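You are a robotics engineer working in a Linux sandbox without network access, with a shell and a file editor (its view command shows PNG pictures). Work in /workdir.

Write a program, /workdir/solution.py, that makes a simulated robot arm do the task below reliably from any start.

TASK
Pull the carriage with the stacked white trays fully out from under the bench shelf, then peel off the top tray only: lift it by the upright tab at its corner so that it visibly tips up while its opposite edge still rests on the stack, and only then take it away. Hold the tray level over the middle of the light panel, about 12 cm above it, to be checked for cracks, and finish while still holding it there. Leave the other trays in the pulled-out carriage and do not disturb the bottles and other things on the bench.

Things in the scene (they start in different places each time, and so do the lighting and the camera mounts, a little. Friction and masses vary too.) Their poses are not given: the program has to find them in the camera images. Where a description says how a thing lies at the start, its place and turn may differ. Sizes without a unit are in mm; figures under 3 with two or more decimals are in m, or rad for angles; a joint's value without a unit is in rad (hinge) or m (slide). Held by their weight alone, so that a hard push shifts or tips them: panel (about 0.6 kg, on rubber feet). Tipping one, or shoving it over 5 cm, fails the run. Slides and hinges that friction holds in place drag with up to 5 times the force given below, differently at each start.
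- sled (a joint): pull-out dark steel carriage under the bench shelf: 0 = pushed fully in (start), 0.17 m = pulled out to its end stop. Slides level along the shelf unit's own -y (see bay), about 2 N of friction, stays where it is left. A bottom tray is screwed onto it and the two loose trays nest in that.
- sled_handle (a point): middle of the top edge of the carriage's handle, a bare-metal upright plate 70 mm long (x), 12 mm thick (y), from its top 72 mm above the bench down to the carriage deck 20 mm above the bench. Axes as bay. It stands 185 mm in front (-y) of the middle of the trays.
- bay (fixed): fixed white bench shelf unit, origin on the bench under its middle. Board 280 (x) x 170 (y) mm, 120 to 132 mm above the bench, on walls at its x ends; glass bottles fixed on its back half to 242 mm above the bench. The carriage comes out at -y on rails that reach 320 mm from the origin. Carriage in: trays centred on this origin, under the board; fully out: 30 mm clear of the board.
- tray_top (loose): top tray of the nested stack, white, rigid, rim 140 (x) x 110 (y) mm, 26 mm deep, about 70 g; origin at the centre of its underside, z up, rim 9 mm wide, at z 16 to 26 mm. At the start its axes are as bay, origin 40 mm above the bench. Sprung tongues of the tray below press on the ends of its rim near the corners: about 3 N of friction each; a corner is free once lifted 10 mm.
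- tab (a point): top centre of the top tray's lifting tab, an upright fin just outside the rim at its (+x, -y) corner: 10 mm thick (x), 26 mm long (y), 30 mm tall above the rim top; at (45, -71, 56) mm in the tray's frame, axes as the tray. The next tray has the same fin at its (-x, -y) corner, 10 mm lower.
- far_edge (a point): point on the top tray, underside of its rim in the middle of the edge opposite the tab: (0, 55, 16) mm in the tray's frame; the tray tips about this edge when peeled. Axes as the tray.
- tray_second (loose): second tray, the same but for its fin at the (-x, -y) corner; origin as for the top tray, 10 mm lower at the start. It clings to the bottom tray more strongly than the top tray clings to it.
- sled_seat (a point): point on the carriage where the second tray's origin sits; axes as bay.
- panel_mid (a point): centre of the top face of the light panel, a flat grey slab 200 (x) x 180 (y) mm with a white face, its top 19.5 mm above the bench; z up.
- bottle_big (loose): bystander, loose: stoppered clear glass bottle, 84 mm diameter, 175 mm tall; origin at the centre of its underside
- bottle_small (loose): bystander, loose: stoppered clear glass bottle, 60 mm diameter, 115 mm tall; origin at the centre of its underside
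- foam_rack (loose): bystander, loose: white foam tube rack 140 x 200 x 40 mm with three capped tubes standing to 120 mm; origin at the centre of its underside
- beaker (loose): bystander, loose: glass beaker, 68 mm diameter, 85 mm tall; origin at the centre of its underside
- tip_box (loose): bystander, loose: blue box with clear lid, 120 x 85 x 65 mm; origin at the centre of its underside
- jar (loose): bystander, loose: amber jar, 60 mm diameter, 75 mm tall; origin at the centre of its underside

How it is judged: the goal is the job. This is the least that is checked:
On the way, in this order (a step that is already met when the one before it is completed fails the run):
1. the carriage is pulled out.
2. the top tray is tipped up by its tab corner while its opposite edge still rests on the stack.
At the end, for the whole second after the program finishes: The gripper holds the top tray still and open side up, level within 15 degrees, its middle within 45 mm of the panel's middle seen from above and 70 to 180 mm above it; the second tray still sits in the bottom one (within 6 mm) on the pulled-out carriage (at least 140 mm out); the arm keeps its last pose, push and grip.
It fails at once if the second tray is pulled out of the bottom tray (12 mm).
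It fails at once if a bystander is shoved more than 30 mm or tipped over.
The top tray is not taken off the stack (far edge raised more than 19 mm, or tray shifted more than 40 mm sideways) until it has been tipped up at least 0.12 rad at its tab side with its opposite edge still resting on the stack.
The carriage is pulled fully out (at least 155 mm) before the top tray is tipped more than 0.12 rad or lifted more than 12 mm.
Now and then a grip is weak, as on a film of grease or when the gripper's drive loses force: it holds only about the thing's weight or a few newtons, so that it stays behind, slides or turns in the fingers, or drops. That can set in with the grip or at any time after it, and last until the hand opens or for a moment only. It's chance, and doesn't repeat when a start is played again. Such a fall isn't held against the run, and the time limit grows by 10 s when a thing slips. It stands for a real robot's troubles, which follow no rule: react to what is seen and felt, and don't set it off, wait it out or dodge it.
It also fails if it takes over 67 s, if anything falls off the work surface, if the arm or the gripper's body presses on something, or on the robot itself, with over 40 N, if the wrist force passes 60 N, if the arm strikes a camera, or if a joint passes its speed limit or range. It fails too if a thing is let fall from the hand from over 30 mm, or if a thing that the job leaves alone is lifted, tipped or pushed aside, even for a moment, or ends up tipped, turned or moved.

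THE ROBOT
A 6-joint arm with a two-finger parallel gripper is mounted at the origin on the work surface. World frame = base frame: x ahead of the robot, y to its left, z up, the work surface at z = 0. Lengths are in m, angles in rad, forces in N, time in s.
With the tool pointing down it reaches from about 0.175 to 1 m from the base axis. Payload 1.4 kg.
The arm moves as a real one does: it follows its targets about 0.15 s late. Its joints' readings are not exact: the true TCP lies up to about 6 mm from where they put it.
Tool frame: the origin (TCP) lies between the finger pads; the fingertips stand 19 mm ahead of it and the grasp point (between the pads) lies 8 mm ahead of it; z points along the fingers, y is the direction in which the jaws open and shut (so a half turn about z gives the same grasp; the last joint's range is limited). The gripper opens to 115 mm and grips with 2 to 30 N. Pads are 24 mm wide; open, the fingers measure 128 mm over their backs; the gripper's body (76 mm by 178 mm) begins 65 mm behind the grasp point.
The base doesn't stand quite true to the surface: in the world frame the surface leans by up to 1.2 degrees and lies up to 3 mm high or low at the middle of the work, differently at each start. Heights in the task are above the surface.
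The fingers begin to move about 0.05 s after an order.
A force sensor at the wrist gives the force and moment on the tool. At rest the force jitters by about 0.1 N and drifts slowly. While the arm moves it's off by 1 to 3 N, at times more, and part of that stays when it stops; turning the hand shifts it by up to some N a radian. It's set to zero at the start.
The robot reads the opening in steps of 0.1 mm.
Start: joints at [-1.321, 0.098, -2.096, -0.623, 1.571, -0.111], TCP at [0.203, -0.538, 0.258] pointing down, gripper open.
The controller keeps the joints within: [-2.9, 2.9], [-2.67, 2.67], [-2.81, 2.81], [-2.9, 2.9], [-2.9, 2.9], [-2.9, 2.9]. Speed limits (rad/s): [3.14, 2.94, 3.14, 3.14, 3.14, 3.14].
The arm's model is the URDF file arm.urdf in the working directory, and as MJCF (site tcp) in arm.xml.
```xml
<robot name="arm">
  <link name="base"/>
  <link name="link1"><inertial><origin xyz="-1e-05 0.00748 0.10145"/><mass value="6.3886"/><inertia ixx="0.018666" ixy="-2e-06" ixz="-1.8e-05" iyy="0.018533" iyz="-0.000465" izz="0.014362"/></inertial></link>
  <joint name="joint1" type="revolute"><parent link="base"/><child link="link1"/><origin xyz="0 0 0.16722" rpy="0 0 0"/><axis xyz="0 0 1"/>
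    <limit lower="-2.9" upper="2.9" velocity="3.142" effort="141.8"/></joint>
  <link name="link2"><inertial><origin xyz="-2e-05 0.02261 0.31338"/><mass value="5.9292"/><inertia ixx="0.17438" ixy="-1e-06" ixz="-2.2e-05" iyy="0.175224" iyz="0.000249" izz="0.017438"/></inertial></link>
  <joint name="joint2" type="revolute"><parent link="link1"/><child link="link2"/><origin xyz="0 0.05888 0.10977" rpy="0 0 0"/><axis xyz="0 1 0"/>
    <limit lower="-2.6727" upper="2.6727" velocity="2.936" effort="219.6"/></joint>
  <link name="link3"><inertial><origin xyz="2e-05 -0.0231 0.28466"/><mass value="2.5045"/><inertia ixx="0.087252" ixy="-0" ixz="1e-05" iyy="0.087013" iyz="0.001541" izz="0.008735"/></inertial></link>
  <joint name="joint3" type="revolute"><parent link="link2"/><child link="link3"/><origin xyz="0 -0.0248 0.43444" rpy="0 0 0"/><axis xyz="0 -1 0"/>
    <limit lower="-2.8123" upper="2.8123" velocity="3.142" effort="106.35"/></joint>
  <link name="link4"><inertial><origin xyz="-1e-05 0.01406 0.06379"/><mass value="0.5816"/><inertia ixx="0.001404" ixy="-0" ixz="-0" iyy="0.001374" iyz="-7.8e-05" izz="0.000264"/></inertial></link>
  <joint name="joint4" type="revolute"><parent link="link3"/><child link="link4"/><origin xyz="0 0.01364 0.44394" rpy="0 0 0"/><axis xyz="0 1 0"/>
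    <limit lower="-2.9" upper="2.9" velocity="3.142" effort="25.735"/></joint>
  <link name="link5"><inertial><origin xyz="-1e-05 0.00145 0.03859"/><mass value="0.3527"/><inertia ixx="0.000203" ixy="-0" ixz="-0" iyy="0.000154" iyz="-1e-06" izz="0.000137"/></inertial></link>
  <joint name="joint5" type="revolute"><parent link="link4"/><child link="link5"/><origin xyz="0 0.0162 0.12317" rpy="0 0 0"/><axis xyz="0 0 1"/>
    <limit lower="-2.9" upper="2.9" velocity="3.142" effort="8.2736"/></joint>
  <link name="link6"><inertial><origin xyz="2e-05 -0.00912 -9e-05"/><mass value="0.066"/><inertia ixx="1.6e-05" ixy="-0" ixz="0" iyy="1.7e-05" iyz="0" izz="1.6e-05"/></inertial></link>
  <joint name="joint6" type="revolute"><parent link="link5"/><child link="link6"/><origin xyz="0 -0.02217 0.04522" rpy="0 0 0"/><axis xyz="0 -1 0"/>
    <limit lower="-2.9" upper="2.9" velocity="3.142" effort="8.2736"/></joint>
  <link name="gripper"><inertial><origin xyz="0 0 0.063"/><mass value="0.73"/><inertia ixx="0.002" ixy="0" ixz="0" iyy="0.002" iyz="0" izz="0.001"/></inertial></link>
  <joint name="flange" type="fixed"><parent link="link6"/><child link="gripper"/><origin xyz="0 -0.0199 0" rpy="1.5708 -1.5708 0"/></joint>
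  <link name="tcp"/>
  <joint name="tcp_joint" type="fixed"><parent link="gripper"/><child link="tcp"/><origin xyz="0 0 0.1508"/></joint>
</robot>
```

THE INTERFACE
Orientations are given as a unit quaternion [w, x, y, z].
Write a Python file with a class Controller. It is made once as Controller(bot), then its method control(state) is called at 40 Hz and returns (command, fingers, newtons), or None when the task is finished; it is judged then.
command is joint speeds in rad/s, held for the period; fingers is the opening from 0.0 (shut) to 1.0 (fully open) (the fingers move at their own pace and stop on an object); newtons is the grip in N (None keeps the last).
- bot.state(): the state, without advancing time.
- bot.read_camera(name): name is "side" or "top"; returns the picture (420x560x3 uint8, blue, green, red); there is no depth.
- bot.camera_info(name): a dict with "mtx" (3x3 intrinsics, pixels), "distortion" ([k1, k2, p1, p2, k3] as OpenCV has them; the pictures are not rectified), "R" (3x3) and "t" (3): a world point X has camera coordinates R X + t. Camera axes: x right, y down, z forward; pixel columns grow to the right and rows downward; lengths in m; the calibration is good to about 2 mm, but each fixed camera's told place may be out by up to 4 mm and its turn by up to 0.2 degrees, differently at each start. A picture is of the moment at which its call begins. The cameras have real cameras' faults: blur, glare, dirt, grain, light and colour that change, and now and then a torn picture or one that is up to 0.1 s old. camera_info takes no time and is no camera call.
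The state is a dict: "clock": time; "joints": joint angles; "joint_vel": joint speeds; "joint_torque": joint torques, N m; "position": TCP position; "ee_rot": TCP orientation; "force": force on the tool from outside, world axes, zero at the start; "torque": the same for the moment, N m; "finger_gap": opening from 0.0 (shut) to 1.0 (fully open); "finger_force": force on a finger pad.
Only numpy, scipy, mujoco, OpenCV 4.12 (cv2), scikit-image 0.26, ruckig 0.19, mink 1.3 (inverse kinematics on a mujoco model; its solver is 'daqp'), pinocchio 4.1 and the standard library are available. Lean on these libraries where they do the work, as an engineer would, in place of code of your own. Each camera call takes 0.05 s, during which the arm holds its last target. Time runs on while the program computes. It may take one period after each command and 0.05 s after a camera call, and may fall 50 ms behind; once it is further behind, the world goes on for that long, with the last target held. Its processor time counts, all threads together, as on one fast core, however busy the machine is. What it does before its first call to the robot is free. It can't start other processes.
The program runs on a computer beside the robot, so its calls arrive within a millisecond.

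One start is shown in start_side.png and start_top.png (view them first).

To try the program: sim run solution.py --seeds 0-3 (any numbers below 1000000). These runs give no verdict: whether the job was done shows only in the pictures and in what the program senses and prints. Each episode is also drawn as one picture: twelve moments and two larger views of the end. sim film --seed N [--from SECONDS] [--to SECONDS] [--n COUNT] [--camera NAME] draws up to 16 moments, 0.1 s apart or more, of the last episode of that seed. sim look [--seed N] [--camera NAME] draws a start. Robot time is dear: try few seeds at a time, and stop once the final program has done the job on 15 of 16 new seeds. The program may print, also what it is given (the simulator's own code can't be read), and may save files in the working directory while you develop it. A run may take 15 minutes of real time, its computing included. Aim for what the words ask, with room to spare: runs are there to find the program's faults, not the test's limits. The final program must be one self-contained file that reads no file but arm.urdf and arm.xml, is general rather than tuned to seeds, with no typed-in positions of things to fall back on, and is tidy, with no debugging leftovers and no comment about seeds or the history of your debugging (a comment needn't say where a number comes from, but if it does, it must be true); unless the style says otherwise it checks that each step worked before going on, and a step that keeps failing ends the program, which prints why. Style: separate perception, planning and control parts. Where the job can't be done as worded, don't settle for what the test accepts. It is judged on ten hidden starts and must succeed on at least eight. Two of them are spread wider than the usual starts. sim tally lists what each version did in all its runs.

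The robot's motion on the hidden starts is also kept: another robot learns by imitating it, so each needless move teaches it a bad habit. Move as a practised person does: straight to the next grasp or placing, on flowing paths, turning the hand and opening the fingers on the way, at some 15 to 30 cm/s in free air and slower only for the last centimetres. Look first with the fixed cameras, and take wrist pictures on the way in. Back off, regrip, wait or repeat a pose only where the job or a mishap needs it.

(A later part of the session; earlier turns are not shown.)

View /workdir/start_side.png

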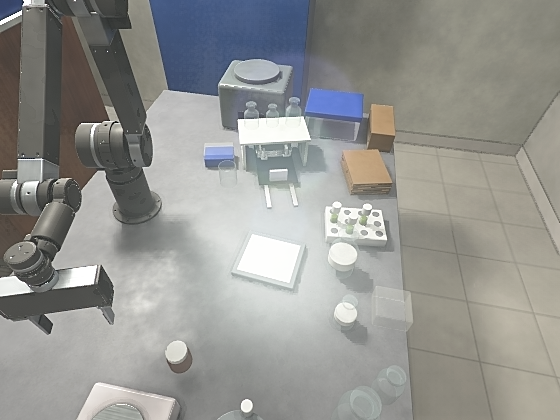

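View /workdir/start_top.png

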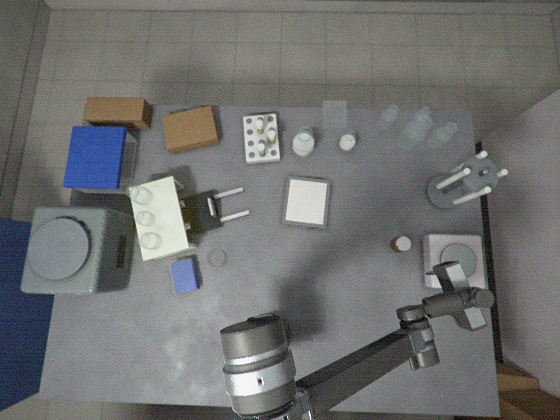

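```bash
cd /workdir; cat > dev/p_plan.py <<'E'
# ----------------------------------------------------------------------------
# Planning
# ----------------------------------------------------------------------------

FREE_SPEED = 0.28
ACCELERATION = 0.7
TURN_RADIUS = 0.16      # a turn of one radian is paced like a move of this length


def smoothstep(s):
    s = np.clip(s, 0, 1)
    return s * s * (3 - 2 * s)


def curve(start, via, end, turn_between=(0.0, 0.85)):
    """A Bezier path from pose to pose, pulled towards the via points, turning on the way."""
    points = BPoly(np.array([start.p, *via, end.p])[:, None], [0, 1])
    turn = Rotation.from_matrix(end.R @ start.R.T).as_rotvec()
    first, last = turn_between

    def path(s):
        part = smoothstep((s - first) / (last - first))
        return Pose(points(s), Rotation.from_rotvec(part * turn).as_matrix() @ start.R)
    return path


def paced(path, speed=FREE_SPEED, slow_end=0.0, slow_speed=0.06):
    """One pose per control period along path(0..1), slower over its last slow_end metres."""
    s = np.linspace(0, 1, 61)
    poses = [path(k) for k in s]
    turns = Rotation.from_matrix([b.R @ a.R.T for a, b in zip(poses, poses[1:])]).magnitude()
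    steps = np.maximum(norm(np.diff([p.p for p in poses], axis=0), axis=1), TURN_RADIUS * turns) + 1e-9
    run = np.r_[0, np.cumsum(steps)]
    at = np.linspace(0, run[-1], 400)
    left = run[-1] - at
    v = np.sqrt(np.min([np.full(len(at), speed ** 2), 2 * ACCELERATION * at, 2 * ACCELERATION * left,
                        slow_speed ** 2 + 2 * ACCELERATION * np.maximum(left - slow_end, 0)], axis=0))
    times = np.r_[0, np.cumsum(2 * np.diff(at) / (v[1:] + v[:-1]))]
    ticks = np.arange(DT, times[-1] + DT, DT)
    return (path(k) for k in np.interp(np.interp(ticks, times, at), run, s))


def hand_pose(thing, point, jaws):
    """The TCP at point with the fingers pointing down and opening along jaws, in a thing's frame."""
    return thing @ Pose(point, np.column_stack([np.cross(jaws, -Z), jaws, -Z]))


E
cat > dev/p_ctrl.py <<'E'
# ----------------------------------------------------------------------------
# Control
# ----------------------------------------------------------------------------

class Arm:
    """Turns hand poses into joint speeds and keeps track of what the arm senses."""

    def __init__(self, state):
        model = mujoco.MjModel.from_xml_path("arm.xml")
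        self.ik = mink.Configuration(model, state["joints"].copy())
        self.task = mink.FrameTask("tcp", "site", position_cost=1.0, orientation_cost=0.3, lm_damping=0.1)
        self.limits = [mink.ConfigurationLimit(model, min_distance_from_limits=0.04),
                       mink.VelocityLimit(model, {model.joint(i).name: 2.4 for i in range(model.njnt)})]
        tcp = self.ik.get_transform_frame_to_world("tcp", "site")
        self.target = Pose(tcp.translation(), tcp.rotation().as_matrix())
        self.opening, self.grip = FULL_OPENING, 10.0
        self.wrenches = deque(maxlen=8)
        self.bias = np.zeros(6)
        self.sense(state)

    def sense(self, state):
        self.state = state
        self.pose = Pose(state["position"], Rotation.from_quat(np.roll(state["ee_rot"], -1)).as_matrix())
        self.gap = state["finger_gap"] * FULL_OPENING
        self.wrenches.append(np.r_[state["force"], state["torque"]])

    def wrench(self, samples=2):
        return np.mean(list(self.wrenches)[-samples:], axis=0) - self.bias

    @property
    def force(self):
        return self.wrench()[:3]

    def tare(self, samples=3):
        self.bias = self.bias + self.wrench(samples)

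    def command(self, target):
        self.target = target
        self.task.set_target(mink.SE3.from_rotation_and_translation(mink.SO3.from_matrix(target.R), target.p))
        speeds = mink.solve_ik(self.ik, [self.task], DT, "daqp", damping=1e-6, limits=self.limits)
        self.ik.integrate_inplace(speeds, DT)
        return speeds, self.opening / FULL_OPENING, self.grip

    def follow(self, poses):
        yield from poses

    def hold(self, seconds):
        for _ in range(round(seconds / DT)):
            yield self.target

    def settle(self, tolerance=0.002, timeout=0.5):
        for _ in range(round(timeout / DT)):
            if norm(self.pose.p - self.target.p) < tolerance:
                return
            yield self.target

    def yielding(self, axes, slack=1.0, gain=0.004):
        """The step for this period that gives way to the force along the axes."""
        load = np.atleast_2d(axes) @ self.force
        excess = load - np.clip(load, -slack, slack)
        return DT * np.clip(gain * excess, -0.03, 0.03) @ np.atleast_2d(axes)


E
cat > dev/x1.py <<'E'
import pickle,os
class Controller:
    def __init__(s,bot):
        s.bot=bot;s.arm=None;s.log=[];s.ph='';s.pics=[]
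    def look(s,n=3):
        fr={c:[] for c in CAMERAS}
        for i in range(n):
            for c in CAMERAS: fr[c].append(s.bot.read_camera(c))
        s.pics.append((s.ph,s.arm.state['clock'],s.arm.pose.p,s.arm.pose.R,fr))
        return [View(c,s.bot.camera_info(c),fr[c]) for c in CAMERAS]
    def control(s,st):
        if s.arm is None: s.arm=Arm(st);s.g=s.run()
        a=s.arm;a.sense(st)
        t=next(s.g,None)
        if t is None:
            n=len([f for f in os.listdir('/workdir/dev/data') if f[0]=='x'])
            pickle.dump(dict(log=s.log,pics=s.pics,info={c:s.bot.camera_info(c) for c in CAMERAS},bay=(s.bay.p,s.bay.R)),open('/workdir/dev/data/x%02d.pkl'%n,'wb'));print('x',n)
            return None
        s.log.append((s.ph,st,t.p,t.R,a.bias.copy()))
        return a.command(t)
    def close(s,n):
        a=s.arm;a.tare();a.opening=0;a.grip=4
        for i in range(30):
            yield a.target.moved(a.yielding(a.target.R[:,1]))
        a.grip=n
        for i in range(10):
            yield a.target.moved(a.yielding(a.target.R[:,1]))
    def run(s):
        a=s.arm;V=s.look();bay,_=locate_bay(V);pan,_=locate_panel(V);s.bay=bay
        bx,by,bz=bay.R.T
        g=hand_pose(bay,HANDLE_TOP+[0,-.003,-.001],-Y);s.ph='reach';a.opening=.045
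        top=g.p+[0,0,.19]
        yield from paced(curve(a.target,[top,top],g),slow_end=.025)
        yield from a.settle();s.ph='close'
        yield from s.close(25)
        s.ph='pull';p0=a.target;off=np.zeros(3);F=[]
        for p in paced(curve(p0,[],p0.moved(-by*.185)),.16,.035,.03):
            off+=a.yielding([bx,bz],2.0);F.append(a.force@by)
            if (p0.p-a.pose.p)@by>.14 and F[-1]>np.median(F)+6:break
            yield p.moved(off)
        s.ph='stop';h=a.pose
        print('travel',(p0.p-h.p)@by,'drag',np.median(F),'off',off@bay.R)
        yield from paced(curve(a.target,[],Pose(h.p,a.target.R)))
        yield from a.hold(.3)
        a.opening=.045;s.ph='open'
        yield from a.hold(.3)
        y=(h.p-bay.p)@by+.185;print('y',y)
        tray=bay@Pose([0,y,TRAY_ON_STACK],np.eye(3))
        g=hand_pose(tray,TAB_TOP+[0,0,-.004],-X);s.ph='totab'
        yield from paced(curve(a.target,[a.target.p+[0,0,.1],g.p+[0,0,.09]],g,(.15,.8)),slow_end=.02)
        yield from a.settle();s.ph='close2';s.look(1)
        yield from s.close(30)
        print('x shift',(a.target.p-g.p)@bx)
        tray=tray.moved(a.target.p-g.p);g=a.target;piv=tray.apply(FAR_EDGE);s.ph='peel';a.tare()
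        yield from paced(lambda k:g.swung(piv,-bx*.3*k),.04)
        yield from a.hold(.4);s.look(1);s.ph='lift'
        yield from paced(curve(a.target,[],a.target.moved(bz*.04-by*.005)),.03)
        yield from a.hold(.4);s.look(1);s.ph='carry'
        e=Pose(pan.p+[0,0,.14],tray.R)@tray.inverse()@g
        yield from paced(curve(a.target,[a.target.p+[0,0,.08],e.p+[0,0,.08]],e,(0,.4)))
        yield from a.hold(.5);s.look(3)
E
cat > dev/show.py <<'E'
import pickle,sys,numpy as np
np.set_printoptions(suppress=True,linewidth=200)
d=pickle.load(open('dev/data/%s.pkl'%sys.argv[1],'rb'));p,R=d['bay'];k=int(sys.argv[2]);ph=sys.argv[3:]
f=lambda v,w=6,n=1:' '.join('%*.*f'%(w,n,x) for x in v)
for i,(n,st,tp,tR,b) in enumerate(d['log']):
    if i%k==0 and(not ph or n in ph):
        print('%-7s %5.2f'%(n,st['clock']),'|',f((st['position']-p)@R*1e3),'|',f((tp-st['position'])@R*1e3,5),'|F',f((st['force']-b[:3])@R,5),'|M',f((st['torque']-b[3:])@R,5,2),'| %.1f %.1f'%(st['finger_gap']*115,st['finger_force']))
E
cat dev/p_head.py dev/p_percep.py dev/p_plan.py dev/p_ctrl.py dev/x1.py > dev/exp.py; sim run dev/exp.py --seeds 3; python3 dev/show.py x00 3
```

```text
seed 3: ran (19.46 s, 0.41 s of it while the program computed)
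  peaks (forces smoothed over 0.04 s; joint_speed as a share of its limit): {'wrist_N': 52.58, 'joint_speed': 0.61}
  printed:
    travel 0.16841124352738865 drag 8.273467968174911 off [-3.34804691e-03  5.52394522e-19  3.17315372e-04]
    y -0.16510118654842715
    x shift -0.0028087360656612087
    x 0
seed 3 drawn, picture: /workdir/pics/film_17_3.png
1 run
reach    0.00 |  -90.5 -896.6  262.0 |   0.1   0.7  -0.0 |F   0.0   0.0   0.0 |M -0.01 -0.00  0.01 | 115.0 0.0
reach    0.78 |  -90.6 -896.6  262.0 |   0.5   3.6  -0.0 |F  -0.1   0.1   0.0 |M  0.00  0.00  0.01 | 113.9 0.0
reach    0.86 |  -90.4 -896.3  262.1 |   1.3  10.4  -0.1 |F  -0.0  -0.1  -0.1 |M -0.02 -0.00  0.01 | 105.2 0.0
reach    0.93 |  -89.9 -893.4  262.1 |   2.2  18.6  -0.2 |F  -0.1  -0.8  -0.1 |M -0.05  0.01 -0.01 | 94.0 0.0
reach    1.01 |  -89.1 -886.5  261.8 |   3.3  26.6   0.1 |F  -0.2  -0.5  -0.5 |M -0.05  0.00 -0.01 | 82.2 0.0
reach    1.08 |  -87.8 -875.5  261.7 |   4.5  34.5   0.2 |F   0.2  -1.1  -1.2 |M -0.04  0.02 -0.00 | 70.3 0.0
reach    1.16 |  -86.0 -860.7  261.8 |   5.3  40.6   0.1 |F   0.1   0.0  -0.5 |M -0.04  0.01  0.00 | 58.3 0.0
reach    1.23 |  -83.6 -842.7  262.0 |   5.6  43.3  -0.1 |F  -0.6  -0.1   0.3 |M -0.02  0.00 -0.01 | 48.4 0.0
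reach    1.31 |  -81.0 -822.8  262.2 |   5.7  44.4  -0.4 |F   0.3  -0.3   0.0 |M  0.00 -0.00 -0.01 | 45.7 0.0
reach    1.38 |  -78.3 -802.4  262.6 |   5.7  44.7  -0.9 |F  -0.4  -0.5   0.6 |M -0.01  0.01  0.00 | 45.1 0.0
reach    1.46 |  -75.5 -781.6  262.7 |   5.6  44.7  -1.1 |F   1.0   0.1  -0.1 |M  0.00  0.02  0.00 | 45.0 0.0
reach    1.53 |  -72.9 -760.8  262.7 |   5.6  44.8  -1.2 |F  -0.0  -1.1  -0.3 |M  0.01 -0.00 -0.00 | 45.0 0.0
reach    1.61 |  -70.2 -740.0  262.7 |   5.7  44.8  -1.2 |F  -0.3  -0.8   1.2 |M -0.01  0.01 -0.00 | 45.0 0.0
reach    1.68 |  -67.5 -719.2  262.6 |   5.7  44.8  -1.2 |F   1.1   0.3   0.5 |M -0.00  0.01 -0.00 | 45.0 0.0
reach    1.76 |  -64.9 -698.4  262.5 |   5.7  44.8  -1.2 |F   0.4  -0.6   0.7 |M  0.01  0.00 -0.00 | 45.0 0.0
reach    1.83 |  -62.2 -677.6  262.3 |   5.7  44.9  -1.3 |F   0.2  -1.4   0.2 |M -0.00  0.01  0.01 | 45.0 0.0
reach    1.91 |  -59.5 -656.8  262.2 |   5.8  45.0  -1.4 |F   0.4  -0.7  -0.8 |M  0.00 -0.00 -0.00 | 45.0 0.0
reach    1.98 |  -56.8 -636.1  262.1 |   5.7  45.0  -1.5 |F   0.5  -0.2   0.0 |M  0.00  0.01  0.00 | 45.0 0.0
reach    2.06 |  -54.1 -615.3  261.9 |   5.7  45.0  -1.6 |F  -1.2  -0.3   0.2 |M  0.01  0.01  0.00 | 45.0 0.0
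reach    2.13 |  -51.5 -594.5  261.7 |   5.7  45.0  -1.7 |F  -0.3  -0.7   0.5 |M  0.01 -0.00 -0.01 | 45.0 0.0
reach    2.21 |  -48.8 -573.7  261.4 |   5.8  45.0  -1.9 |F   0.0  -0.2  -0.2 |M  0.01  0.01 -0.01 | 45.0 0.0
reach    2.28 |  -46.1 -552.9  261.0 |   5.8  45.1  -2.0 |F   0.8   0.3  -0.1 |M -0.00  0.00 -0.00 | 45.0 0.0
reach    2.36 |  -43.4 -532.2  260.7 |   5.8  45.1  -2.2 |F   0.1   0.6  -0.5 |M  0.00  0.01  0.00 | 45.0 0.0
reach    2.43 |  -40.7 -511.4  260.2 |   5.8  45.2  -2.5 |F  -0.0  -0.7   1.1 |M  0.01  0.00 -0.00 | 45.0 0.0
reach    2.51 |  -38.2 -490.6  259.5 |   5.9  45.2  -2.6 |F  -0.5  -0.7  -0.2 |M  0.01 -0.00  0.01 | 45.0 0.0
reach    2.58 |  -35.7 -469.8  259.0 |   6.1  45.2  -3.1 |F   0.4  -0.4  -1.3 |M  0.01  0.02 -0.00 | 45.0 0.0
reach    2.66 |  -33.3 -449.0  258.2 |   6.4  45.2  -3.6 |F   0.7   0.4  -1.4 |M -0.01  0.01 -0.00 | 45.0 0.0
reach    2.73 |  -31.0 -428.2  257.0 |   6.8  45.1  -3.8 |F   0.5   0.5   0.3 |M  0.00  0.01 -0.00 | 45.0 0.0
reach    2.81 |  -28.4 -407.5  255.8 |   6.8  45.2  -4.4 |F  -0.1   0.0  -0.4 |M  0.01  0.01 -0.00 | 45.0 0.0
reach    2.88 |  -25.7 -386.8  254.5 |   6.7  45.2  -5.3 |F  -0.4  -0.4  -0.6 |M  0.00  0.01 -0.00 | 45.0 0.0
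reach    2.96 |  -23.0 -366.1  252.8 |   6.7  45.2  -6.4 |F   0.2  -0.4  -0.6 |M  0.01  0.01 -0.01 | 45.0 0.0
reach    3.03 |  -20.3 -345.5  250.7 |   6.7  45.1  -7.8 |F  -0.5  -0.8  -0.6 |M  0.01  0.01 -0.01 | 45.0 0.0
reach    3.11 |  -17.6 -324.9  248.1 |   6.6  44.9  -9.7 |F  -2.1   0.2  -0.6 |M  0.00  0.01 -0.00 | 45.0 0.0
reach    3.18 |  -15.0 -304.4  244.8 |   6.5  44.3 -12.3 |F  -0.9  -0.0  -0.5 |M -0.00  0.02 -0.01 | 45.0 0.0
reach    3.26 |  -12.3 -284.1  240.6 |   6.2  43.2 -16.2 |F   0.3   0.2   0.0 |M  0.00  0.01 -0.01 | 45.0 0.0
reach    3.33 |   -9.6 -264.1  235.0 |   5.8  40.9 -21.7 |F   0.7  -1.0  -0.1 |M  0.01  0.01  0.01 | 45.0 0.0
reach    3.41 |   -6.9 -244.9  227.5 |   4.9  36.3 -29.1 |F  -0.6   0.2   0.2 |M  0.01  0.02 -0.00 | 45.0 0.0
reach    3.48 |   -4.3 -227.2  217.3 |   3.5  28.7 -37.1 |F  -0.7   0.7   0.9 |M  0.04  0.02  0.01 | 45.0 0.0
reach    3.56 |   -2.2 -212.3  203.4 |   2.0  19.7 -43.4 |F  -1.1   0.7   0.9 |M  0.05  0.01 -0.01 | 45.0 0.0
reach    3.63 |   -0.8 -201.3  186.0 |   1.0  11.6 -46.3 |F   0.1   0.3  -0.1 |M  0.04  0.02  0.01 | 45.0 0.0
reach    3.71 |    0.2 -194.2  166.6 |   0.0   5.6 -44.0 |F  -0.0   0.9   0.2 |M  0.04  0.01  0.01 | 45.0 0.0
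reach    3.78 |    0.2 -190.4  146.5 |   0.0   2.2 -37.1 |F   0.2   0.4   0.2 |M  0.02  0.01  0.00 | 45.0 0.0
reach    3.86 |   -0.5 -188.8  128.1 |   0.7   0.8 -27.9 |F  -0.9   0.6  -1.1 |M  0.03  0.02  0.01 | 45.0 0.0
reach    3.93 |   -1.1 -188.3  113.5 |   1.3   0.3 -18.8 |F  -0.4   0.6  -0.1 |M  0.01  0.00 -0.01 | 45.0 0.0
reach    4.01 |   -1.4 -188.1  103.1 |   1.5   0.1 -13.0 |F  -0.2  -0.4  -0.3 |M  0.00  0.02  0.00 | 45.0 0.0
reach    4.08 |   -1.2 -187.9   96.6 |   1.2  -0.0 -10.9 |F  -0.7  -0.0  -0.3 |M  0.01  0.01 -0.00 | 45.0 0.0
reach    4.16 |   -0.6 -187.7   92.4 |   0.6  -0.3 -11.2 |F  -0.0   0.0  -0.3 |M  0.00  0.01 -0.01 | 45.0 0.0
reach    4.23 |   -0.2 -187.5   88.4 |   0.2  -0.4 -11.7 |F  -0.1   0.2  -0.1 |M  0.02  0.01 -0.01 | 45.0 0.0
reach    4.31 |   -0.0 -187.5   83.9 |   0.0  -0.5 -11.2 |F  -0.2  -0.2   0.0 |M  0.01  0.01  0.00 | 45.0 0.0
reach    4.38 |    0.0 -187.5   79.1 |  -0.0  -0.5  -8.1 |F  -0.6  -0.4  -0.1 |M  0.01  0.01 -0.00 | 45.0 0.0
reach    4.46 |   -0.2 -187.6   74.7 |   0.2  -0.4  -3.7 |F  -0.8  -0.1  -0.0 |M -0.01  0.01 -0.00 | 45.0 0.0
close    4.53 |   -0.5 -187.7   72.0 |   0.5  -0.3  -1.0 |F  -0.2  -0.1  -0.2 |M -0.01 -0.00  0.00 | 45.0 0.0
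close    4.61 |   -0.4 -187.7   71.3 |   0.4  -0.3  -0.3 |F   0.2  -0.1   0.1 |M -0.00  0.01  0.00 | 41.5 0.0
close    4.68 |   -0.0 -187.6   71.5 |   0.0  -0.4  -0.5 |F   0.1  -0.0   0.2 |M -0.00 -0.01 -0.00 | 31.6 0.0
close    4.76 |   -0.0 -186.8   71.7 |   0.0  -0.0  -0.7 |F   1.7   8.0  -8.1 |M  1.39 -0.37 -0.08 | 24.9 4.0
close    4.83 |    0.0 -186.7   71.8 |  -0.0   1.9  -0.8 |F   1.2   7.7  -8.1 |M  1.34 -0.27 -0.08 | 23.7 3.9
close    4.91 |   -0.0 -185.9   71.8 |   0.0   3.1  -0.8 |F   0.7   8.0  -7.9 |M  1.39 -0.20 -0.06 | 21.4 4.0
close    4.98 |   -0.1 -184.2   71.8 |   0.1   3.5  -0.8 |F   0.4   7.8  -8.0 |M  1.40 -0.12 -0.07 | 17.9 4.0
close    5.06 |   -0.1 -182.2   71.8 |   0.1   3.6  -0.8 |F   0.4   7.8  -7.3 |M  1.43 -0.04 -0.05 | 13.8 4.0
close    5.13 |    0.0 -181.3   71.7 |  -0.0   3.4  -0.7 |F  -5.8  -4.4   4.6 |M -0.71  1.10 -0.10 | 12.2 4.1
close    5.21 |    0.1 -180.9   71.6 |  -0.1   1.1  -0.6 |F  -5.5  -8.1   5.1 |M -1.40  0.93 -0.10 | 12.9 4.0
close    5.28 |    0.2 -180.7   71.6 |  -0.2  -1.1  -0.6 |F  -3.5  -5.5   0.7 |M -0.83  0.62 -0.28 | 12.0 25.0
close    5.36 |    0.2 -180.7   71.6 |  -0.2  -2.1  -0.6 |F  -4.4  -2.9   2.4 |M -0.37  0.67 -0.31 | 12.0 25.0
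close    5.43 |    0.2 -180.7   71.6 |  -0.2  -2.0  -0.6 |F  -2.9   4.1  -1.4 |M  0.76  0.27 -0.38 | 11.9 24.9
pull     5.51 |    0.2 -180.8   71.6 |  -0.2  -1.2  -1.0 |F  -0.5   7.6  -5.6 |M  1.35 -0.17 -0.40 | 11.9 25.0
pull     5.58 |    0.2 -180.8   71.6 |  -0.2  -4.4  -2.0 |F  -0.7   7.4  -5.7 |M  1.29 -0.15 -0.40 | 11.9 25.0
pull     5.66 |    0.2 -181.0   71.6 |  -0.3 -11.5  -3.0 |F  -3.5   8.4  -3.2 |M  1.46  0.39 -0.42 | 11.9 25.0
pull     5.73 |    0.3 -182.9   71.5 |  -2.0 -20.5  -2.0 |F -12.8   9.1  12.2 |M  1.58  2.12 -0.39 | 12.0 25.0
pull     5.81 |    0.3 -188.4   71.4 |  -4.2 -27.0   0.4 |F -12.2   9.9  17.0 |M  1.71  2.14 -0.39 | 12.0 25.0
pull     5.88 |    0.1 -199.2   71.5 |  -3.9 -28.2   0.2 |F  17.2  10.8 -21.2 |M  1.94 -3.08 -0.37 | 12.0 25.0
pull     5.96 |   -0.2 -212.1   71.8 |  -1.4 -27.3  -2.3 |F  28.3   9.4 -37.9 |M  1.87 -4.99 -0.31 | 12.0 24.9
pull     6.03 |   -0.2 -224.1   71.7 |   0.8 -27.3  -4.5 |F  14.3   7.7 -20.3 |M  1.65 -2.61 -0.28 | 12.0 24.9
pull     6.11 |    0.1 -234.2   71.3 |   0.0 -29.2  -3.6 |F -24.1   8.2  34.5 |M  1.60  4.35 -0.28 | 11.9 25.0
pull     6.18 |    0.5 -244.9   70.8 |  -2.6 -30.5  -0.8 |F -27.0   8.3  42.7 |M  1.71  4.93 -0.32 | 12.0 25.0
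pull     6.26 |    0.5 -257.2   70.8 |  -4.9 -30.2   1.4 |F  -7.9  10.8  14.7 |M  1.87  1.37 -0.37 | 12.0 25.0
pull     6.33 |    0.2 -271.1   71.1 |  -3.1 -28.3  -0.2 |F  28.5   8.3 -39.9 |M  1.69 -5.13 -0.35 | 12.0 24.9
pull     6.41 |   -0.2 -283.8   71.6 |  -0.4 -27.6  -3.0 |F  27.7   9.8 -39.2 |M  1.79 -4.84 -0.31 | 12.0 24.9
pull     6.48 |   -0.1 -295.5   71.3 |   1.4 -26.7  -4.9 |F  -1.4   8.2   0.6 |M  1.66  0.25 -0.30 | 11.9 25.0
pull     6.56 |    0.2 -306.1   70.9 |  -1.0 -23.1  -2.3 |F -28.9   9.0  40.6 |M  1.79  5.18 -0.30 | 11.9 25.0
pull     6.63 |    0.5 -316.1   70.5 |  -3.5 -16.3   0.3 |F -24.9   8.5  42.0 |M  1.62  4.51 -0.31 | 11.9 25.1
pull     6.71 |    0.3 -324.0   70.7 |  -4.8 -10.6   1.6 |F  11.8   8.1 -13.5 |M  1.67 -2.13 -0.31 | 11.9 25.0
pull     6.78 |   -0.1 -329.4   71.2 |  -2.1  -7.5  -1.1 |F  27.0   8.4 -39.7 |M  1.67 -4.70 -0.29 | 11.9 24.9
pull     6.86 |   -0.4 -332.7   71.6 |   0.5  -6.4  -3.7 |F  24.6   8.2 -36.2 |M  1.65 -4.42 -0.29 | 11.9 24.9
pull     6.93 |   -0.2 -334.7   71.3 |   1.0  -6.7  -4.3 |F -16.3   7.8  20.5 |M  1.60  3.00 -0.30 | 11.9 25.0
pull     7.01 |    0.2 -336.3   70.8 |  -1.7  -7.3  -1.5 |F -26.3   7.8  40.6 |M  1.64  4.76 -0.31 | 11.9 25.1
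pull     7.08 |    0.4 -338.4   70.5 |  -4.1  -7.5   1.0 |F -22.0   8.0  35.7 |M  1.66  3.97 -0.32 | 12.0 25.1
pull     7.16 |    0.2 -341.0   70.9 |  -3.9  -7.1   1.0 |F  24.2   8.2 -30.9 |M  1.67 -4.34 -0.35 | 12.0 25.0
pull     7.23 |   -0.3 -343.8   71.4 |  -1.2  -6.6  -1.9 |F  26.5   7.9 -40.0 |M  1.61 -4.64 -0.33 | 11.9 24.9
pull     7.31 |   -0.4 -346.2   71.5 |   1.2  -6.4  -4.2 |F  17.5   7.6 -27.3 |M  1.61 -3.13 -0.32 | 11.9 24.9
pull     7.38 |   -0.2 -348.0   71.1 |   0.6  -6.8  -3.6 |F -29.1   7.7  39.3 |M  1.64  5.30 -0.27 | 11.9 25.1
pull     7.46 |    0.3 -349.9   70.5 |  -2.2  -7.2  -0.7 |F -26.4   7.9  40.6 |M  1.67  4.68 -0.31 | 12.0 25.1
stop     7.53 |    0.3 -350.1   70.5 |  -2.6  -6.9   0.0 |F -11.5  22.3  19.2 |M  4.02  2.06 -0.27 | 11.9 25.0
stop     7.61 |    0.2 -350.2   70.8 |  -0.9  -2.8  -0.3 |F  25.7  32.6 -35.0 |M  5.41 -4.84 -0.45 | 12.0 25.1
stop     7.68 |    0.2 -350.2   70.8 |   0.1  -0.1  -0.3 |F  17.9  27.6 -28.7 |M  4.56 -3.56 -0.43 | 12.0 25.0
stop     7.76 |    0.3 -350.0   70.7 |   0.1  -0.1  -0.3 |F   9.4  14.2 -18.4 |M  2.52 -1.93 -0.40 | 11.9 25.0
stop     7.83 |    0.3 -350.0   70.7 |   0.1  -0.1  -0.3 |F   4.5   5.9 -11.7 |M  1.31 -0.92 -0.36 | 12.0 25.0
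stop     7.91 |    0.4 -349.9   70.7 |   0.1  -0.2  -0.2 |F   3.0   3.8  -9.4 |M  1.00 -0.65 -0.34 | 12.0 25.0
stop     7.98 |    0.3 -349.9   70.7 |   0.1  -0.2  -0.2 |F   2.2   4.0  -8.6 |M  1.07 -0.53 -0.33 | 12.0 25.0
open     8.06 |    0.3 -349.9   70.7 |   0.1  -0.2  -0.2 |F   2.0   4.8  -8.2 |M  1.22 -0.46 -0.31 | 12.0 25.0
open     8.13 |    0.6 -350.9   70.8 |  -0.2   0.8  -0.4 |F   0.3  -1.0   0.1 |M -0.03 -0.01  0.00 | 15.4 0.0
open     8.21 |    1.0 -350.8   71.1 |  -0.6   0.7  -0.6 |F  -0.0  -0.4  -0.2 |M  0.00  0.02 -0.00 | 25.5 0.0
open     8.28 |    1.2 -350.9   71.1 |  -0.8   0.8  -0.7 |F   0.2  -0.0  -0.0 |M  0.00  0.01  0.00 | 36.9 0.0
totab    8.36 |    1.2 -350.8   71.2 |  -0.8   0.7   0.2 |F   0.1  -0.2  -0.1 |M  0.01 -0.00 -0.00 | 43.4 0.0
totab    8.43 |    1.2 -350.7   71.2 |  -0.7   0.7   4.7 |F   0.2  -0.2  -0.1 |M  0.01  0.01  0.00 | 44.7 0.0
totab    8.51 |    0.8 -350.6   71.9 |   0.0   1.3  12.5 |F   0.4  -0.3  -0.4 |M  0.01  0.02 -0.00 | 44.9 0.0
totab    8.58 |    0.3 -350.3   75.4 |   1.4   3.2  21.3 |F   0.4  -0.1  -0.5 |M -0.01  0.01  0.01 | 45.0 0.0
totab    8.66 |    0.1 -349.4   82.7 |   3.7   7.4  29.3 |F  -0.0   0.1  -0.5 |M -0.02  0.00 -0.01 | 45.0 0.0
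totab    8.73 |    0.4 -347.1   93.9 |   7.1  14.5  34.2 |F  -0.1  -0.3  -1.3 |M -0.02  0.02  0.01 | 45.0 0.0
totab    8.81 |    2.5 -342.0  108.5 |   8.1  17.4  28.4 |F  -0.3  -1.1   0.1 |M -0.03  0.03  0.01 | 45.0 0.0
totab    8.88 |    7.2 -334.4  124.6 |   6.2  16.7  17.9 |F   0.6  -1.1   0.1 |M -0.00  0.01 -0.00 | 45.0 0.0
totab    8.96 |   11.9 -326.5  137.2 |   4.0  15.2   9.2 |F   1.7   0.1   0.6 |M  0.02 -0.00 -0.00 | 45.0 0.0
totab    9.03 |   14.8 -319.3  144.3 |   3.5  14.3   4.9 |F   1.0   1.1   0.1 |M  0.01 -0.01 -0.01 | 45.0 0.0
totab    9.11 |   16.7 -312.6  148.0 |   4.1  13.8   3.2 |F   1.3   0.2  -0.4 |M  0.01  0.01 -0.01 | 45.0 0.0
totab    9.18 |   18.6 -306.3  150.4 |   4.7  13.7   2.1 |F   1.0  -0.2   0.1 |M  0.00  0.01 -0.01 | 45.0 0.0
totab    9.26 |   20.9 -300.1  152.8 |   4.8  13.8   0.2 |F  -0.0  -0.1   0.1 |M -0.02  0.00  0.01 | 45.0 0.0
totab    9.33 |   23.4 -293.8  154.6 |   4.8  14.0  -1.9 |F   0.4  -1.4   0.2 |M -0.01  0.00 -0.00 | 45.0 0.0
totab    9.41 |   25.9 -287.5  155.3 |   5.0  14.7  -4.0 |F  -0.1  -0.7   0.7 |M -0.00 -0.00  0.00 | 45.0 0.0
totab    9.48 |   28.4 -280.9  155.2 |   5.5  15.9  -6.8 |F   0.9  -1.1   0.9 |M -0.02 -0.01  0.01 | 45.0 0.0
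totab    9.56 |   30.9 -274.0  153.7 |   6.7  18.4 -11.5 |F   0.9  -1.4   1.3 |M -0.01  0.01  0.00 | 45.0 0.0
totab    9.63 |   34.1 -266.1  151.1 |   7.2  20.3 -20.2 |F  -0.1  -0.5   0.9 |M -0.02  0.01 -0.01 | 45.0 0.0
totab    9.71 |   38.3 -256.9  145.8 |   5.0  16.1 -25.2 |F   0.4  -0.6   0.7 |M -0.00 -0.00 -0.01 | 45.0 0.0
totab    9.78 |   41.9 -248.4  136.7 |   2.2   9.9 -23.3 |F   0.6   0.1   0.7 |M  0.01 -0.01 -0.01 | 45.0 0.0
totab    9.86 |   43.5 -242.8  125.8 |   1.0   5.3 -17.0 |F   1.1  -0.3  -0.0 |M  0.02 -0.01 -0.00 | 45.0 0.0
totab    9.93 |   43.7 -239.9  116.7 |   1.0   3.0 -12.3 |F   0.6  -0.8   0.1 |M  0.01  0.00  0.01 | 45.0 0.0
totab   10.01 |   44.0 -238.3  110.6 |   0.9   1.9 -10.7 |F   0.7  -0.4  -0.4 |M -0.00  0.00  0.01 | 45.0 0.0
totab   10.08 |   44.6 -237.4  106.4 |   0.4   1.2 -11.0 |F   0.8  -0.0  -0.3 |M -0.01  0.00  0.01 | 45.0 0.0
totab   10.16 |   45.3 -236.7  102.5 |  -0.3   0.6 -10.1 |F   0.8  -0.4  -0.1 |M -0.01 -0.01 -0.01 | 45.0 0.0
totab   10.23 |   45.5 -236.4   98.2 |  -0.5   0.3  -6.2 |F   1.1  -1.0   0.1 |M -0.02  0.00 -0.01 | 45.0 0.0
totab   10.31 |   45.1 -236.4   94.4 |  -0.1   0.3  -2.4 |F   0.4  -0.9  -0.1 |M -0.02  0.01  0.01 | 45.0 0.0
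close2  10.48 |   45.2 -236.3   92.7 |  -0.2   0.2  -0.7 |F  -0.2   0.3   0.1 |M -0.01 -0.01 -0.00 | 45.0 0.0
close2  10.56 |   45.4 -236.1   92.9 |  -0.4   0.0  -0.9 |F  -0.1   0.6   0.2 |M  0.01 -0.00 -0.01 | 38.6 0.0
close2  10.63 |   45.4 -236.1   92.9 |  -0.4  -0.0  -0.9 |F  -0.2   0.6   0.1 |M  0.01  0.00 -0.01 | 27.8 0.0
close2  10.71 |   45.4 -236.1   92.9 |  -0.4  -0.0  -0.9 |F  -1.6   0.1   1.4 |M -0.09  0.24 -0.01 | 16.1 0.7
close2  10.78 |   45.3 -236.0   92.9 |  -1.3  -0.1  -0.9 |F  -3.6  -0.7   2.8 |M -0.17  0.57  0.07 | 10.1 4.0
close2  10.86 |   45.3 -236.0   92.9 |  -2.1  -0.1  -0.9 |F  -3.0  -1.3   3.3 |M -0.28  0.54  0.07 | 10.1 4.0
close2  10.93 |   45.0 -236.0   92.9 |  -2.3  -0.1  -0.9 |F  -2.5  -1.8   5.2 |M -0.34  0.44  0.07 | 10.1 4.0
close2  11.01 |   44.6 -236.0   92.8 |  -2.2  -0.1  -0.8 |F  -1.5  -1.2   5.5 |M -0.30  0.28  0.07 | 10.1 4.0
close2  11.08 |   44.1 -236.0   92.8 |  -1.9  -0.1  -0.8 |F  -1.4  -1.1   4.9 |M -0.29  0.25  0.06 | 10.1 4.0
close2  11.16 |   43.8 -236.0   92.8 |  -1.6  -0.1  -0.8 |F   0.3  -0.9   3.0 |M -0.24 -0.07  0.07 | 10.1 4.0
close2  11.23 |   43.5 -235.9   92.9 |  -1.3  -0.2  -0.9 |F   0.5  -0.8   3.6 |M -0.16 -0.20  0.09 | 9.8 29.9
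close2  11.31 |   43.3 -235.9   92.9 |  -1.1  -0.2  -0.9 |F   0.7  -0.5   3.3 |M -0.13 -0.22  0.08 | 9.8 29.9
close2  11.38 |   43.2 -235.9   92.9 |  -1.0  -0.2  -0.9 |F   0.7  -0.3   3.6 |M -0.11 -0.24  0.10 | 9.8 29.9
peel    11.46 |   43.1 -235.9   92.8 |  -0.9   0.0  -0.2 |F   0.1  -0.1   0.0 |M  0.02 -0.02 -0.00 | 9.8 29.9
peel    11.53 |   42.9 -235.9   92.9 |  -0.7   0.7   2.2 |F  -0.3   0.3  -0.2 |M  0.12  0.02  0.02 | 9.8 29.9
peel    11.61 |   42.0 -235.9   93.0 |   0.2   1.4   4.4 |F  -0.3   0.9  -1.3 |M  0.51 -0.04 -0.00 | 9.8 30.0
peel    11.68 |   41.3 -235.5   94.2 |   0.9   1.8   5.4 |F  -0.1   0.8  -1.9 |M  0.58 -0.11 -0.17 | 9.8 30.0
peel    11.76 |   41.4 -234.7   96.7 |   0.8   1.9   5.3 |F  -1.0   0.2  -2.7 |M  0.36  0.07 -0.18 | 9.8 30.0
peel    11.83 |   41.5 -233.9   99.2 |   0.6   2.0   5.0 |F  -1.2  -0.2  -3.8 |M  0.18  0.15 -0.15 | 9.8 30.0
peel    11.91 |   41.6 -233.1  101.6 |   0.6   2.1   4.9 |F  -0.8  -0.5  -4.0 |M  0.08  0.17 -0.13 | 9.8 30.0
peel    11.98 |   41.7 -232.2  103.9 |   0.5   2.2   4.9 |F  -1.3  -0.3  -4.7 |M  0.02  0.18 -0.10 | 9.8 30.0
peel    12.06 |   41.8 -231.1  106.3 |   0.4   2.1   4.8 |F  -1.3   0.1  -3.8 |M  0.12  0.25 -0.08 | 9.8 30.0
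peel    12.13 |   42.0 -230.1  108.6 |   0.2   2.2   4.7 |F  -0.8   0.4  -4.1 |M  0.07  0.24 -0.07 | 9.8 30.0
peel    12.21 |   42.1 -229.1  110.8 |   0.1   2.2   4.6 |F  -1.4   0.0  -4.0 |M  0.06  0.25 -0.07 | 9.8 30.0
peel    12.28 |   42.1 -228.1  113.1 |   0.1   2.4   4.6 |F  -1.5   0.2  -4.1 |M  0.08  0.27 -0.06 | 9.8 30.0
peel    12.36 |   42.2 -227.0  115.3 |   0.0   2.4   4.5 |F  -1.0   0.3  -4.9 |M  0.09  0.25 -0.08 | 9.8 30.0
peel    12.43 |   42.2 -225.9  117.5 |   0.0   2.5   4.5 |F  -1.3   0.3  -5.2 |M  0.09  0.26 -0.07 | 9.8 30.0
peel    12.51 |   42.2 -224.7  119.6 |   0.0   2.7   4.4 |F  -1.2   0.4  -5.0 |M  0.10  0.27 -0.08 | 9.8 30.0
peel    12.58 |   42.2 -223.5  121.8 |  -0.0   2.7   4.4 |F  -1.1   0.4  -5.6 |M  0.09  0.26 -0.07 | 9.8 30.0
peel    12.66 |   42.2 -222.3  123.9 |  -0.0   2.4   3.7 |F  -1.2   0.1  -5.1 |M  0.09  0.26 -0.08 | 9.8 30.0
peel    12.73 |   42.4 -221.0  126.0 |  -0.2   1.1   1.6 |F  -0.9   0.2  -5.6 |M -0.01  0.23 -0.08 | 9.8 30.0
peel    12.81 |   42.7 -219.8  127.7 |  -0.5  -0.1  -0.0 |F  -1.2  -0.0  -5.1 |M -0.00  0.26 -0.06 | 9.8 30.0
peel    12.88 |   42.6 -219.5  128.1 |  -0.5  -0.3  -0.5 |F  -1.1   0.4  -5.4 |M  0.11  0.28 -0.05 | 9.8 30.0
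peel    12.96 |   42.4 -219.5  128.1 |  -0.3  -0.3  -0.4 |F  -1.0   1.1  -4.4 |M  0.33  0.24 -0.03 | 9.8 30.0
peel    13.03 |   42.4 -219.6  128.0 |  -0.2  -0.2  -0.4 |F  -1.0   1.4  -4.3 |M  0.42  0.27 -0.07 | 9.8 30.0
lift    13.11 |   42.4 -219.7  128.0 |  -0.2  -0.2  -0.2 |F  -1.0   1.6  -4.5 |M  0.49  0.27 -0.09 | 9.8 30.0
lift    13.28 |   42.4 -219.7  128.0 |  -0.2  -0.4   1.9 |F  -1.1   2.0  -4.5 |M  0.60  0.28 -0.12 | 9.8 30.0
lift    13.36 |   42.1 -219.9  128.3 |   0.1  -0.5   3.9 |F  -0.9   2.2  -5.4 |M  0.58  0.24 -0.14 | 9.8 30.0
lift    13.43 |   41.8 -220.2  129.6 |   0.3  -0.5   4.9 |F  -0.6   1.1  -6.1 |M  0.32  0.19 -0.13 | 9.8 30.0
lift    13.51 |   41.8 -220.3  131.8 |   0.4  -0.6   4.9 |F  -0.6   1.0  -6.4 |M  0.20  0.15 -0.10 | 9.8 30.0
lift    13.58 |   41.8 -220.3  134.3 |   0.3  -0.9   4.6 |F  -1.7   1.1  -5.7 |M  0.37  0.31 -0.09 | 9.8 30.0
lift    13.66 |   42.4 -220.4  137.2 |  -0.2  -1.1   3.9 |F  -0.6   0.8  -4.2 |M  0.28  0.22 -0.10 | 9.8 30.0
lift    13.73 |   42.7 -220.7  139.7 |  -0.5  -1.1   3.7 |F  -0.7   0.4  -4.4 |M  0.29  0.22 -0.10 | 9.8 30.0
lift    13.81 |   42.7 -221.1  141.8 |  -0.5  -1.0   3.8 |F  -1.0   0.3  -4.2 |M  0.27  0.23 -0.09 | 9.8 30.0
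lift    13.88 |   42.5 -221.5  143.8 |  -0.3  -0.8   4.1 |F  -0.8   0.5  -4.5 |M  0.28  0.23 -0.09 | 9.8 30.0
lift    13.96 |   42.4 -221.9  145.8 |  -0.2  -0.7   4.2 |F  -1.0   0.8  -4.3 |M  0.28  0.23 -0.10 | 9.8 30.0
lift    14.03 |   42.4 -222.2  148.0 |  -0.2  -0.7   4.3 |F  -1.3   0.9  -4.3 |M  0.28  0.24 -0.09 | 9.8 30.0
lift    14.11 |   42.4 -222.5  150.2 |  -0.2  -0.7   4.3 |F  -1.2   0.9  -4.6 |M  0.27  0.23 -0.10 | 9.8 30.0
lift    14.18 |   42.4 -222.8  152.4 |  -0.2  -0.7   4.3 |F  -1.0   0.8  -4.5 |M  0.27  0.23 -0.09 | 9.8 30.0
lift    14.26 |   42.4 -223.1  154.6 |  -0.2  -0.7   4.3 |F  -0.9   0.8  -4.7 |M  0.27  0.23 -0.10 | 9.8 30.0
lift    14.33 |   42.4 -223.4  156.9 |  -0.2  -0.7   4.4 |F  -0.7   0.9  -4.4 |M  0.27  0.23 -0.10 | 9.8 30.0
lift    14.41 |   42.4 -223.6  159.1 |  -0.2  -0.7   4.4 |F  -0.6   0.7  -4.5 |M  0.26  0.23 -0.08 | 9.8 30.0
lift    14.48 |   42.4 -223.9  161.3 |  -0.2  -0.7   4.4 |F  -0.8   0.9  -4.8 |M  0.29  0.22 -0.10 | 9.8 30.0
lift    14.56 |   42.4 -224.2  163.5 |  -0.2  -0.6   4.0 |F  -0.8   0.6  -4.7 |M  0.27  0.22 -0.10 | 9.8 30.0
lift    14.63 |   42.4 -224.4  165.7 |  -0.2  -0.4   1.9 |F  -0.9   0.6  -4.5 |M  0.27  0.23 -0.10 | 9.8 30.0
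lift    14.71 |   42.6 -224.5  167.6 |  -0.4  -0.3   0.1 |F  -1.0   0.8  -4.4 |M  0.27  0.22 -0.09 | 9.8 30.0
lift    14.78 |   42.6 -224.6  168.3 |  -0.4  -0.2  -0.7 |F  -0.8   0.6  -4.5 |M  0.28  0.22 -0.09 | 9.8 30.0
lift    14.86 |   42.5 -224.7  168.2 |  -0.3  -0.1  -0.6 |F  -0.8   0.5  -4.5 |M  0.27  0.22 -0.10 | 9.8 30.0
lift    14.93 |   42.4 -224.7  168.2 |  -0.2  -0.1  -0.6 |F  -0.8   0.7  -4.5 |M  0.28  0.23 -0.09 | 9.8 30.0
carry   15.01 |   42.4 -224.8  168.2 |  -0.2  -0.1  -0.0 |F  -0.9   0.6  -4.6 |M  0.28  0.24 -0.10 | 9.8 30.0
carry   15.18 |   42.4 -224.7  168.2 |  -0.0  -0.4   3.0 |F  -0.8   0.9  -4.3 |M  0.28  0.22 -0.10 | 9.8 30.0
carry   15.26 |   42.0 -225.0  168.3 |   1.3  -2.3   9.6 |F  -1.0   0.8  -4.9 |M  0.29  0.23 -0.10 | 9.8 30.0
carry   15.33 |   41.8 -225.7  170.5 |   4.1  -7.9  16.1 |F  -0.9   1.3  -5.5 |M  0.31  0.24 -0.09 | 9.8 30.0
carry   15.41 |   43.1 -227.9  176.4 |   7.6 -16.8  19.2 |F  -1.0   2.2  -5.2 |M  0.32  0.25 -0.10 | 9.8 30.0
carry   15.48 |   46.8 -233.3  185.9 |  10.4 -27.0  18.4 |F  -0.7   1.9  -4.2 |M  0.31  0.24 -0.10 | 9.8 30.0
carry   15.56 |   51.7 -243.4  195.8 |  13.1 -35.1  15.9 |F  -0.5   1.6  -4.5 |M  0.28  0.24 -0.09 | 9.8 30.0
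carry   15.63 |   57.7 -257.9  204.8 |  14.8 -39.1  12.8 |F   0.3   1.5  -3.7 |M  0.23  0.23 -0.11 | 9.8 30.0
carry   15.71 |   64.6 -275.3  212.5 |  15.8 -40.6  10.0 |F   0.2   1.2  -4.0 |M  0.17  0.23 -0.10 | 9.8 30.0
carry   15.78 |   71.9 -293.9  218.7 |  16.4 -41.1   8.0 |F  -0.6   0.8  -4.8 |M  0.13  0.24 -0.11 | 9.8 30.0
carry   15.86 |   79.5 -312.9  223.6 |  16.8 -41.2   6.6 |F  -1.3   0.4  -4.9 |M  0.11  0.23 -0.10 | 9.8 30.0
carry   15.93 |   87.2 -332.0  227.8 |  17.1 -41.2   5.4 |F  -0.5   0.3  -4.3 |M  0.08  0.23 -0.10 | 9.8 30.0
carry   16.01 |   95.2 -351.2  231.9 |  17.1 -41.3   3.7 |F  -0.8   0.1  -4.4 |M  0.06  0.23 -0.10 | 9.8 30.0
carry   16.08 |  103.4 -370.5  235.7 |  17.0 -41.3   2.0 |F  -1.6   0.9  -5.8 |M  0.07  0.22 -0.10 | 9.8 30.0
carry   16.16 |  111.5 -389.6  238.6 |  16.9 -41.5   0.7 |F  -0.9   1.2  -4.7 |M  0.05  0.22 -0.10 | 9.8 30.0
carry   16.23 |  119.5 -408.7  240.7 |  17.0 -41.7  -0.3 |F   0.7   0.5  -3.0 |M  0.05  0.22 -0.10 | 9.8 30.0
carry   16.31 |  127.5 -428.0  242.4 |  17.0 -41.9  -1.1 |F  -0.5   0.6  -3.5 |M  0.06  0.23 -0.10 | 9.8 30.0
carry   16.38 |  135.5 -447.2  243.6 |  17.1 -42.0  -2.0 |F  -1.0   0.7  -3.8 |M  0.07  0.23 -0.10 | 9.8 30.0
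carry   16.46 |  143.5 -466.6  244.5 |  17.1 -42.0  -3.0 |F  -1.0   0.4  -4.2 |M  0.07  0.22 -0.09 | 9.8 30.0
carry   16.53 |  151.5 -486.0  244.9 |  17.2 -42.0  -4.0 |F  -0.7   0.6  -4.4 |M  0.05  0.22 -0.08 | 9.8 30.0
carry   16.61 |  159.6 -505.4  245.0 |  17.2 -42.0  -5.2 |F  -1.0   0.7  -3.3 |M  0.06  0.23 -0.10 | 9.8 30.0
carry   16.68 |  167.6 -524.8  244.5 |  17.2 -41.9  -6.5 |F  -0.3   0.5  -4.2 |M  0.06  0.23 -0.10 | 9.8 30.0
carry   16.76 |  175.7 -544.2  243.6 |  17.1 -41.8  -8.1 |F   0.1   0.6  -4.2 |M  0.06  0.23 -0.09 | 9.8 30.0
carry   16.83 |  183.7 -563.6  242.0 |  17.0 -41.5 -10.0 |F  -0.1   2.1  -5.2 |M  0.07  0.23 -0.10 | 9.8 30.0
carry   16.91 |  191.7 -582.8  239.7 |  16.8 -41.1 -12.6 |F  -1.6   1.8  -4.3 |M  0.06  0.23 -0.10 | 9.8 30.0
carry   16.98 |  199.7 -602.0  236.4 |  16.0 -39.1 -15.9 |F  -0.9   0.5  -4.1 |M  0.06  0.22 -0.10 | 9.8 30.0
carry   17.06 |  207.3 -620.7  231.7 |  13.6 -33.3 -18.9 |F  -0.9   1.3  -3.3 |M  0.03  0.23 -0.10 | 9.8 30.0
carry   17.13 |  214.3 -637.7  225.5 |   9.8 -24.1 -21.0 |F  -0.4   0.5  -4.7 |M  0.01  0.22 -0.09 | 9.8 30.0
carry   17.21 |  219.8 -651.1  217.9 |   5.5 -13.7 -20.6 |F   0.2  -0.0  -4.1 |M -0.01  0.20 -0.09 | 9.8 30.0
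carry   17.28 |  223.2 -659.9  209.4 |   2.3  -5.4 -15.8 |F  -0.0  -0.2  -5.5 |M -0.01  0.20 -0.10 | 9.8 30.0
carry   17.36 |  224.4 -663.9  201.2 |   1.1  -1.5  -8.5 |F  -0.3  -0.2  -4.7 |M  0.02  0.20 -0.10 | 9.8 30.0
carry   17.43 |  224.5 -664.7  195.8 |   1.0  -0.6  -3.1 |F  -0.9   0.5  -5.1 |M  0.04  0.23 -0.10 | 9.8 30.0
carry   17.51 |  224.9 -664.9  194.3 |   0.6  -0.4  -1.7 |F  -0.6   0.7  -4.8 |M  0.05  0.22 -0.09 | 9.8 30.0
carry   17.58 |  225.2 -665.1  194.6 |   0.2  -0.3  -1.9 |F  -0.7   0.7  -4.3 |M  0.05  0.22 -0.10 | 9.8 30.0
carry   17.66 |  225.3 -665.1  194.7 |   0.1  -0.2  -2.0 |F  -0.7   0.7  -4.3 |M  0.06  0.21 -0.08 | 9.8 30.0
carry   17.73 |  225.4 -665.1  194.7 |   0.1  -0.2  -2.0 |F  -0.7   0.9  -4.3 |M  0.06  0.23 -0.10 | 9.8 30.0
carry   17.81 |  225.5 -665.2  194.5 |  -0.0  -0.2  -1.8 |F  -0.8   1.0  -4.3 |M  0.06  0.22 -0.09 | 9.8 30.0
```

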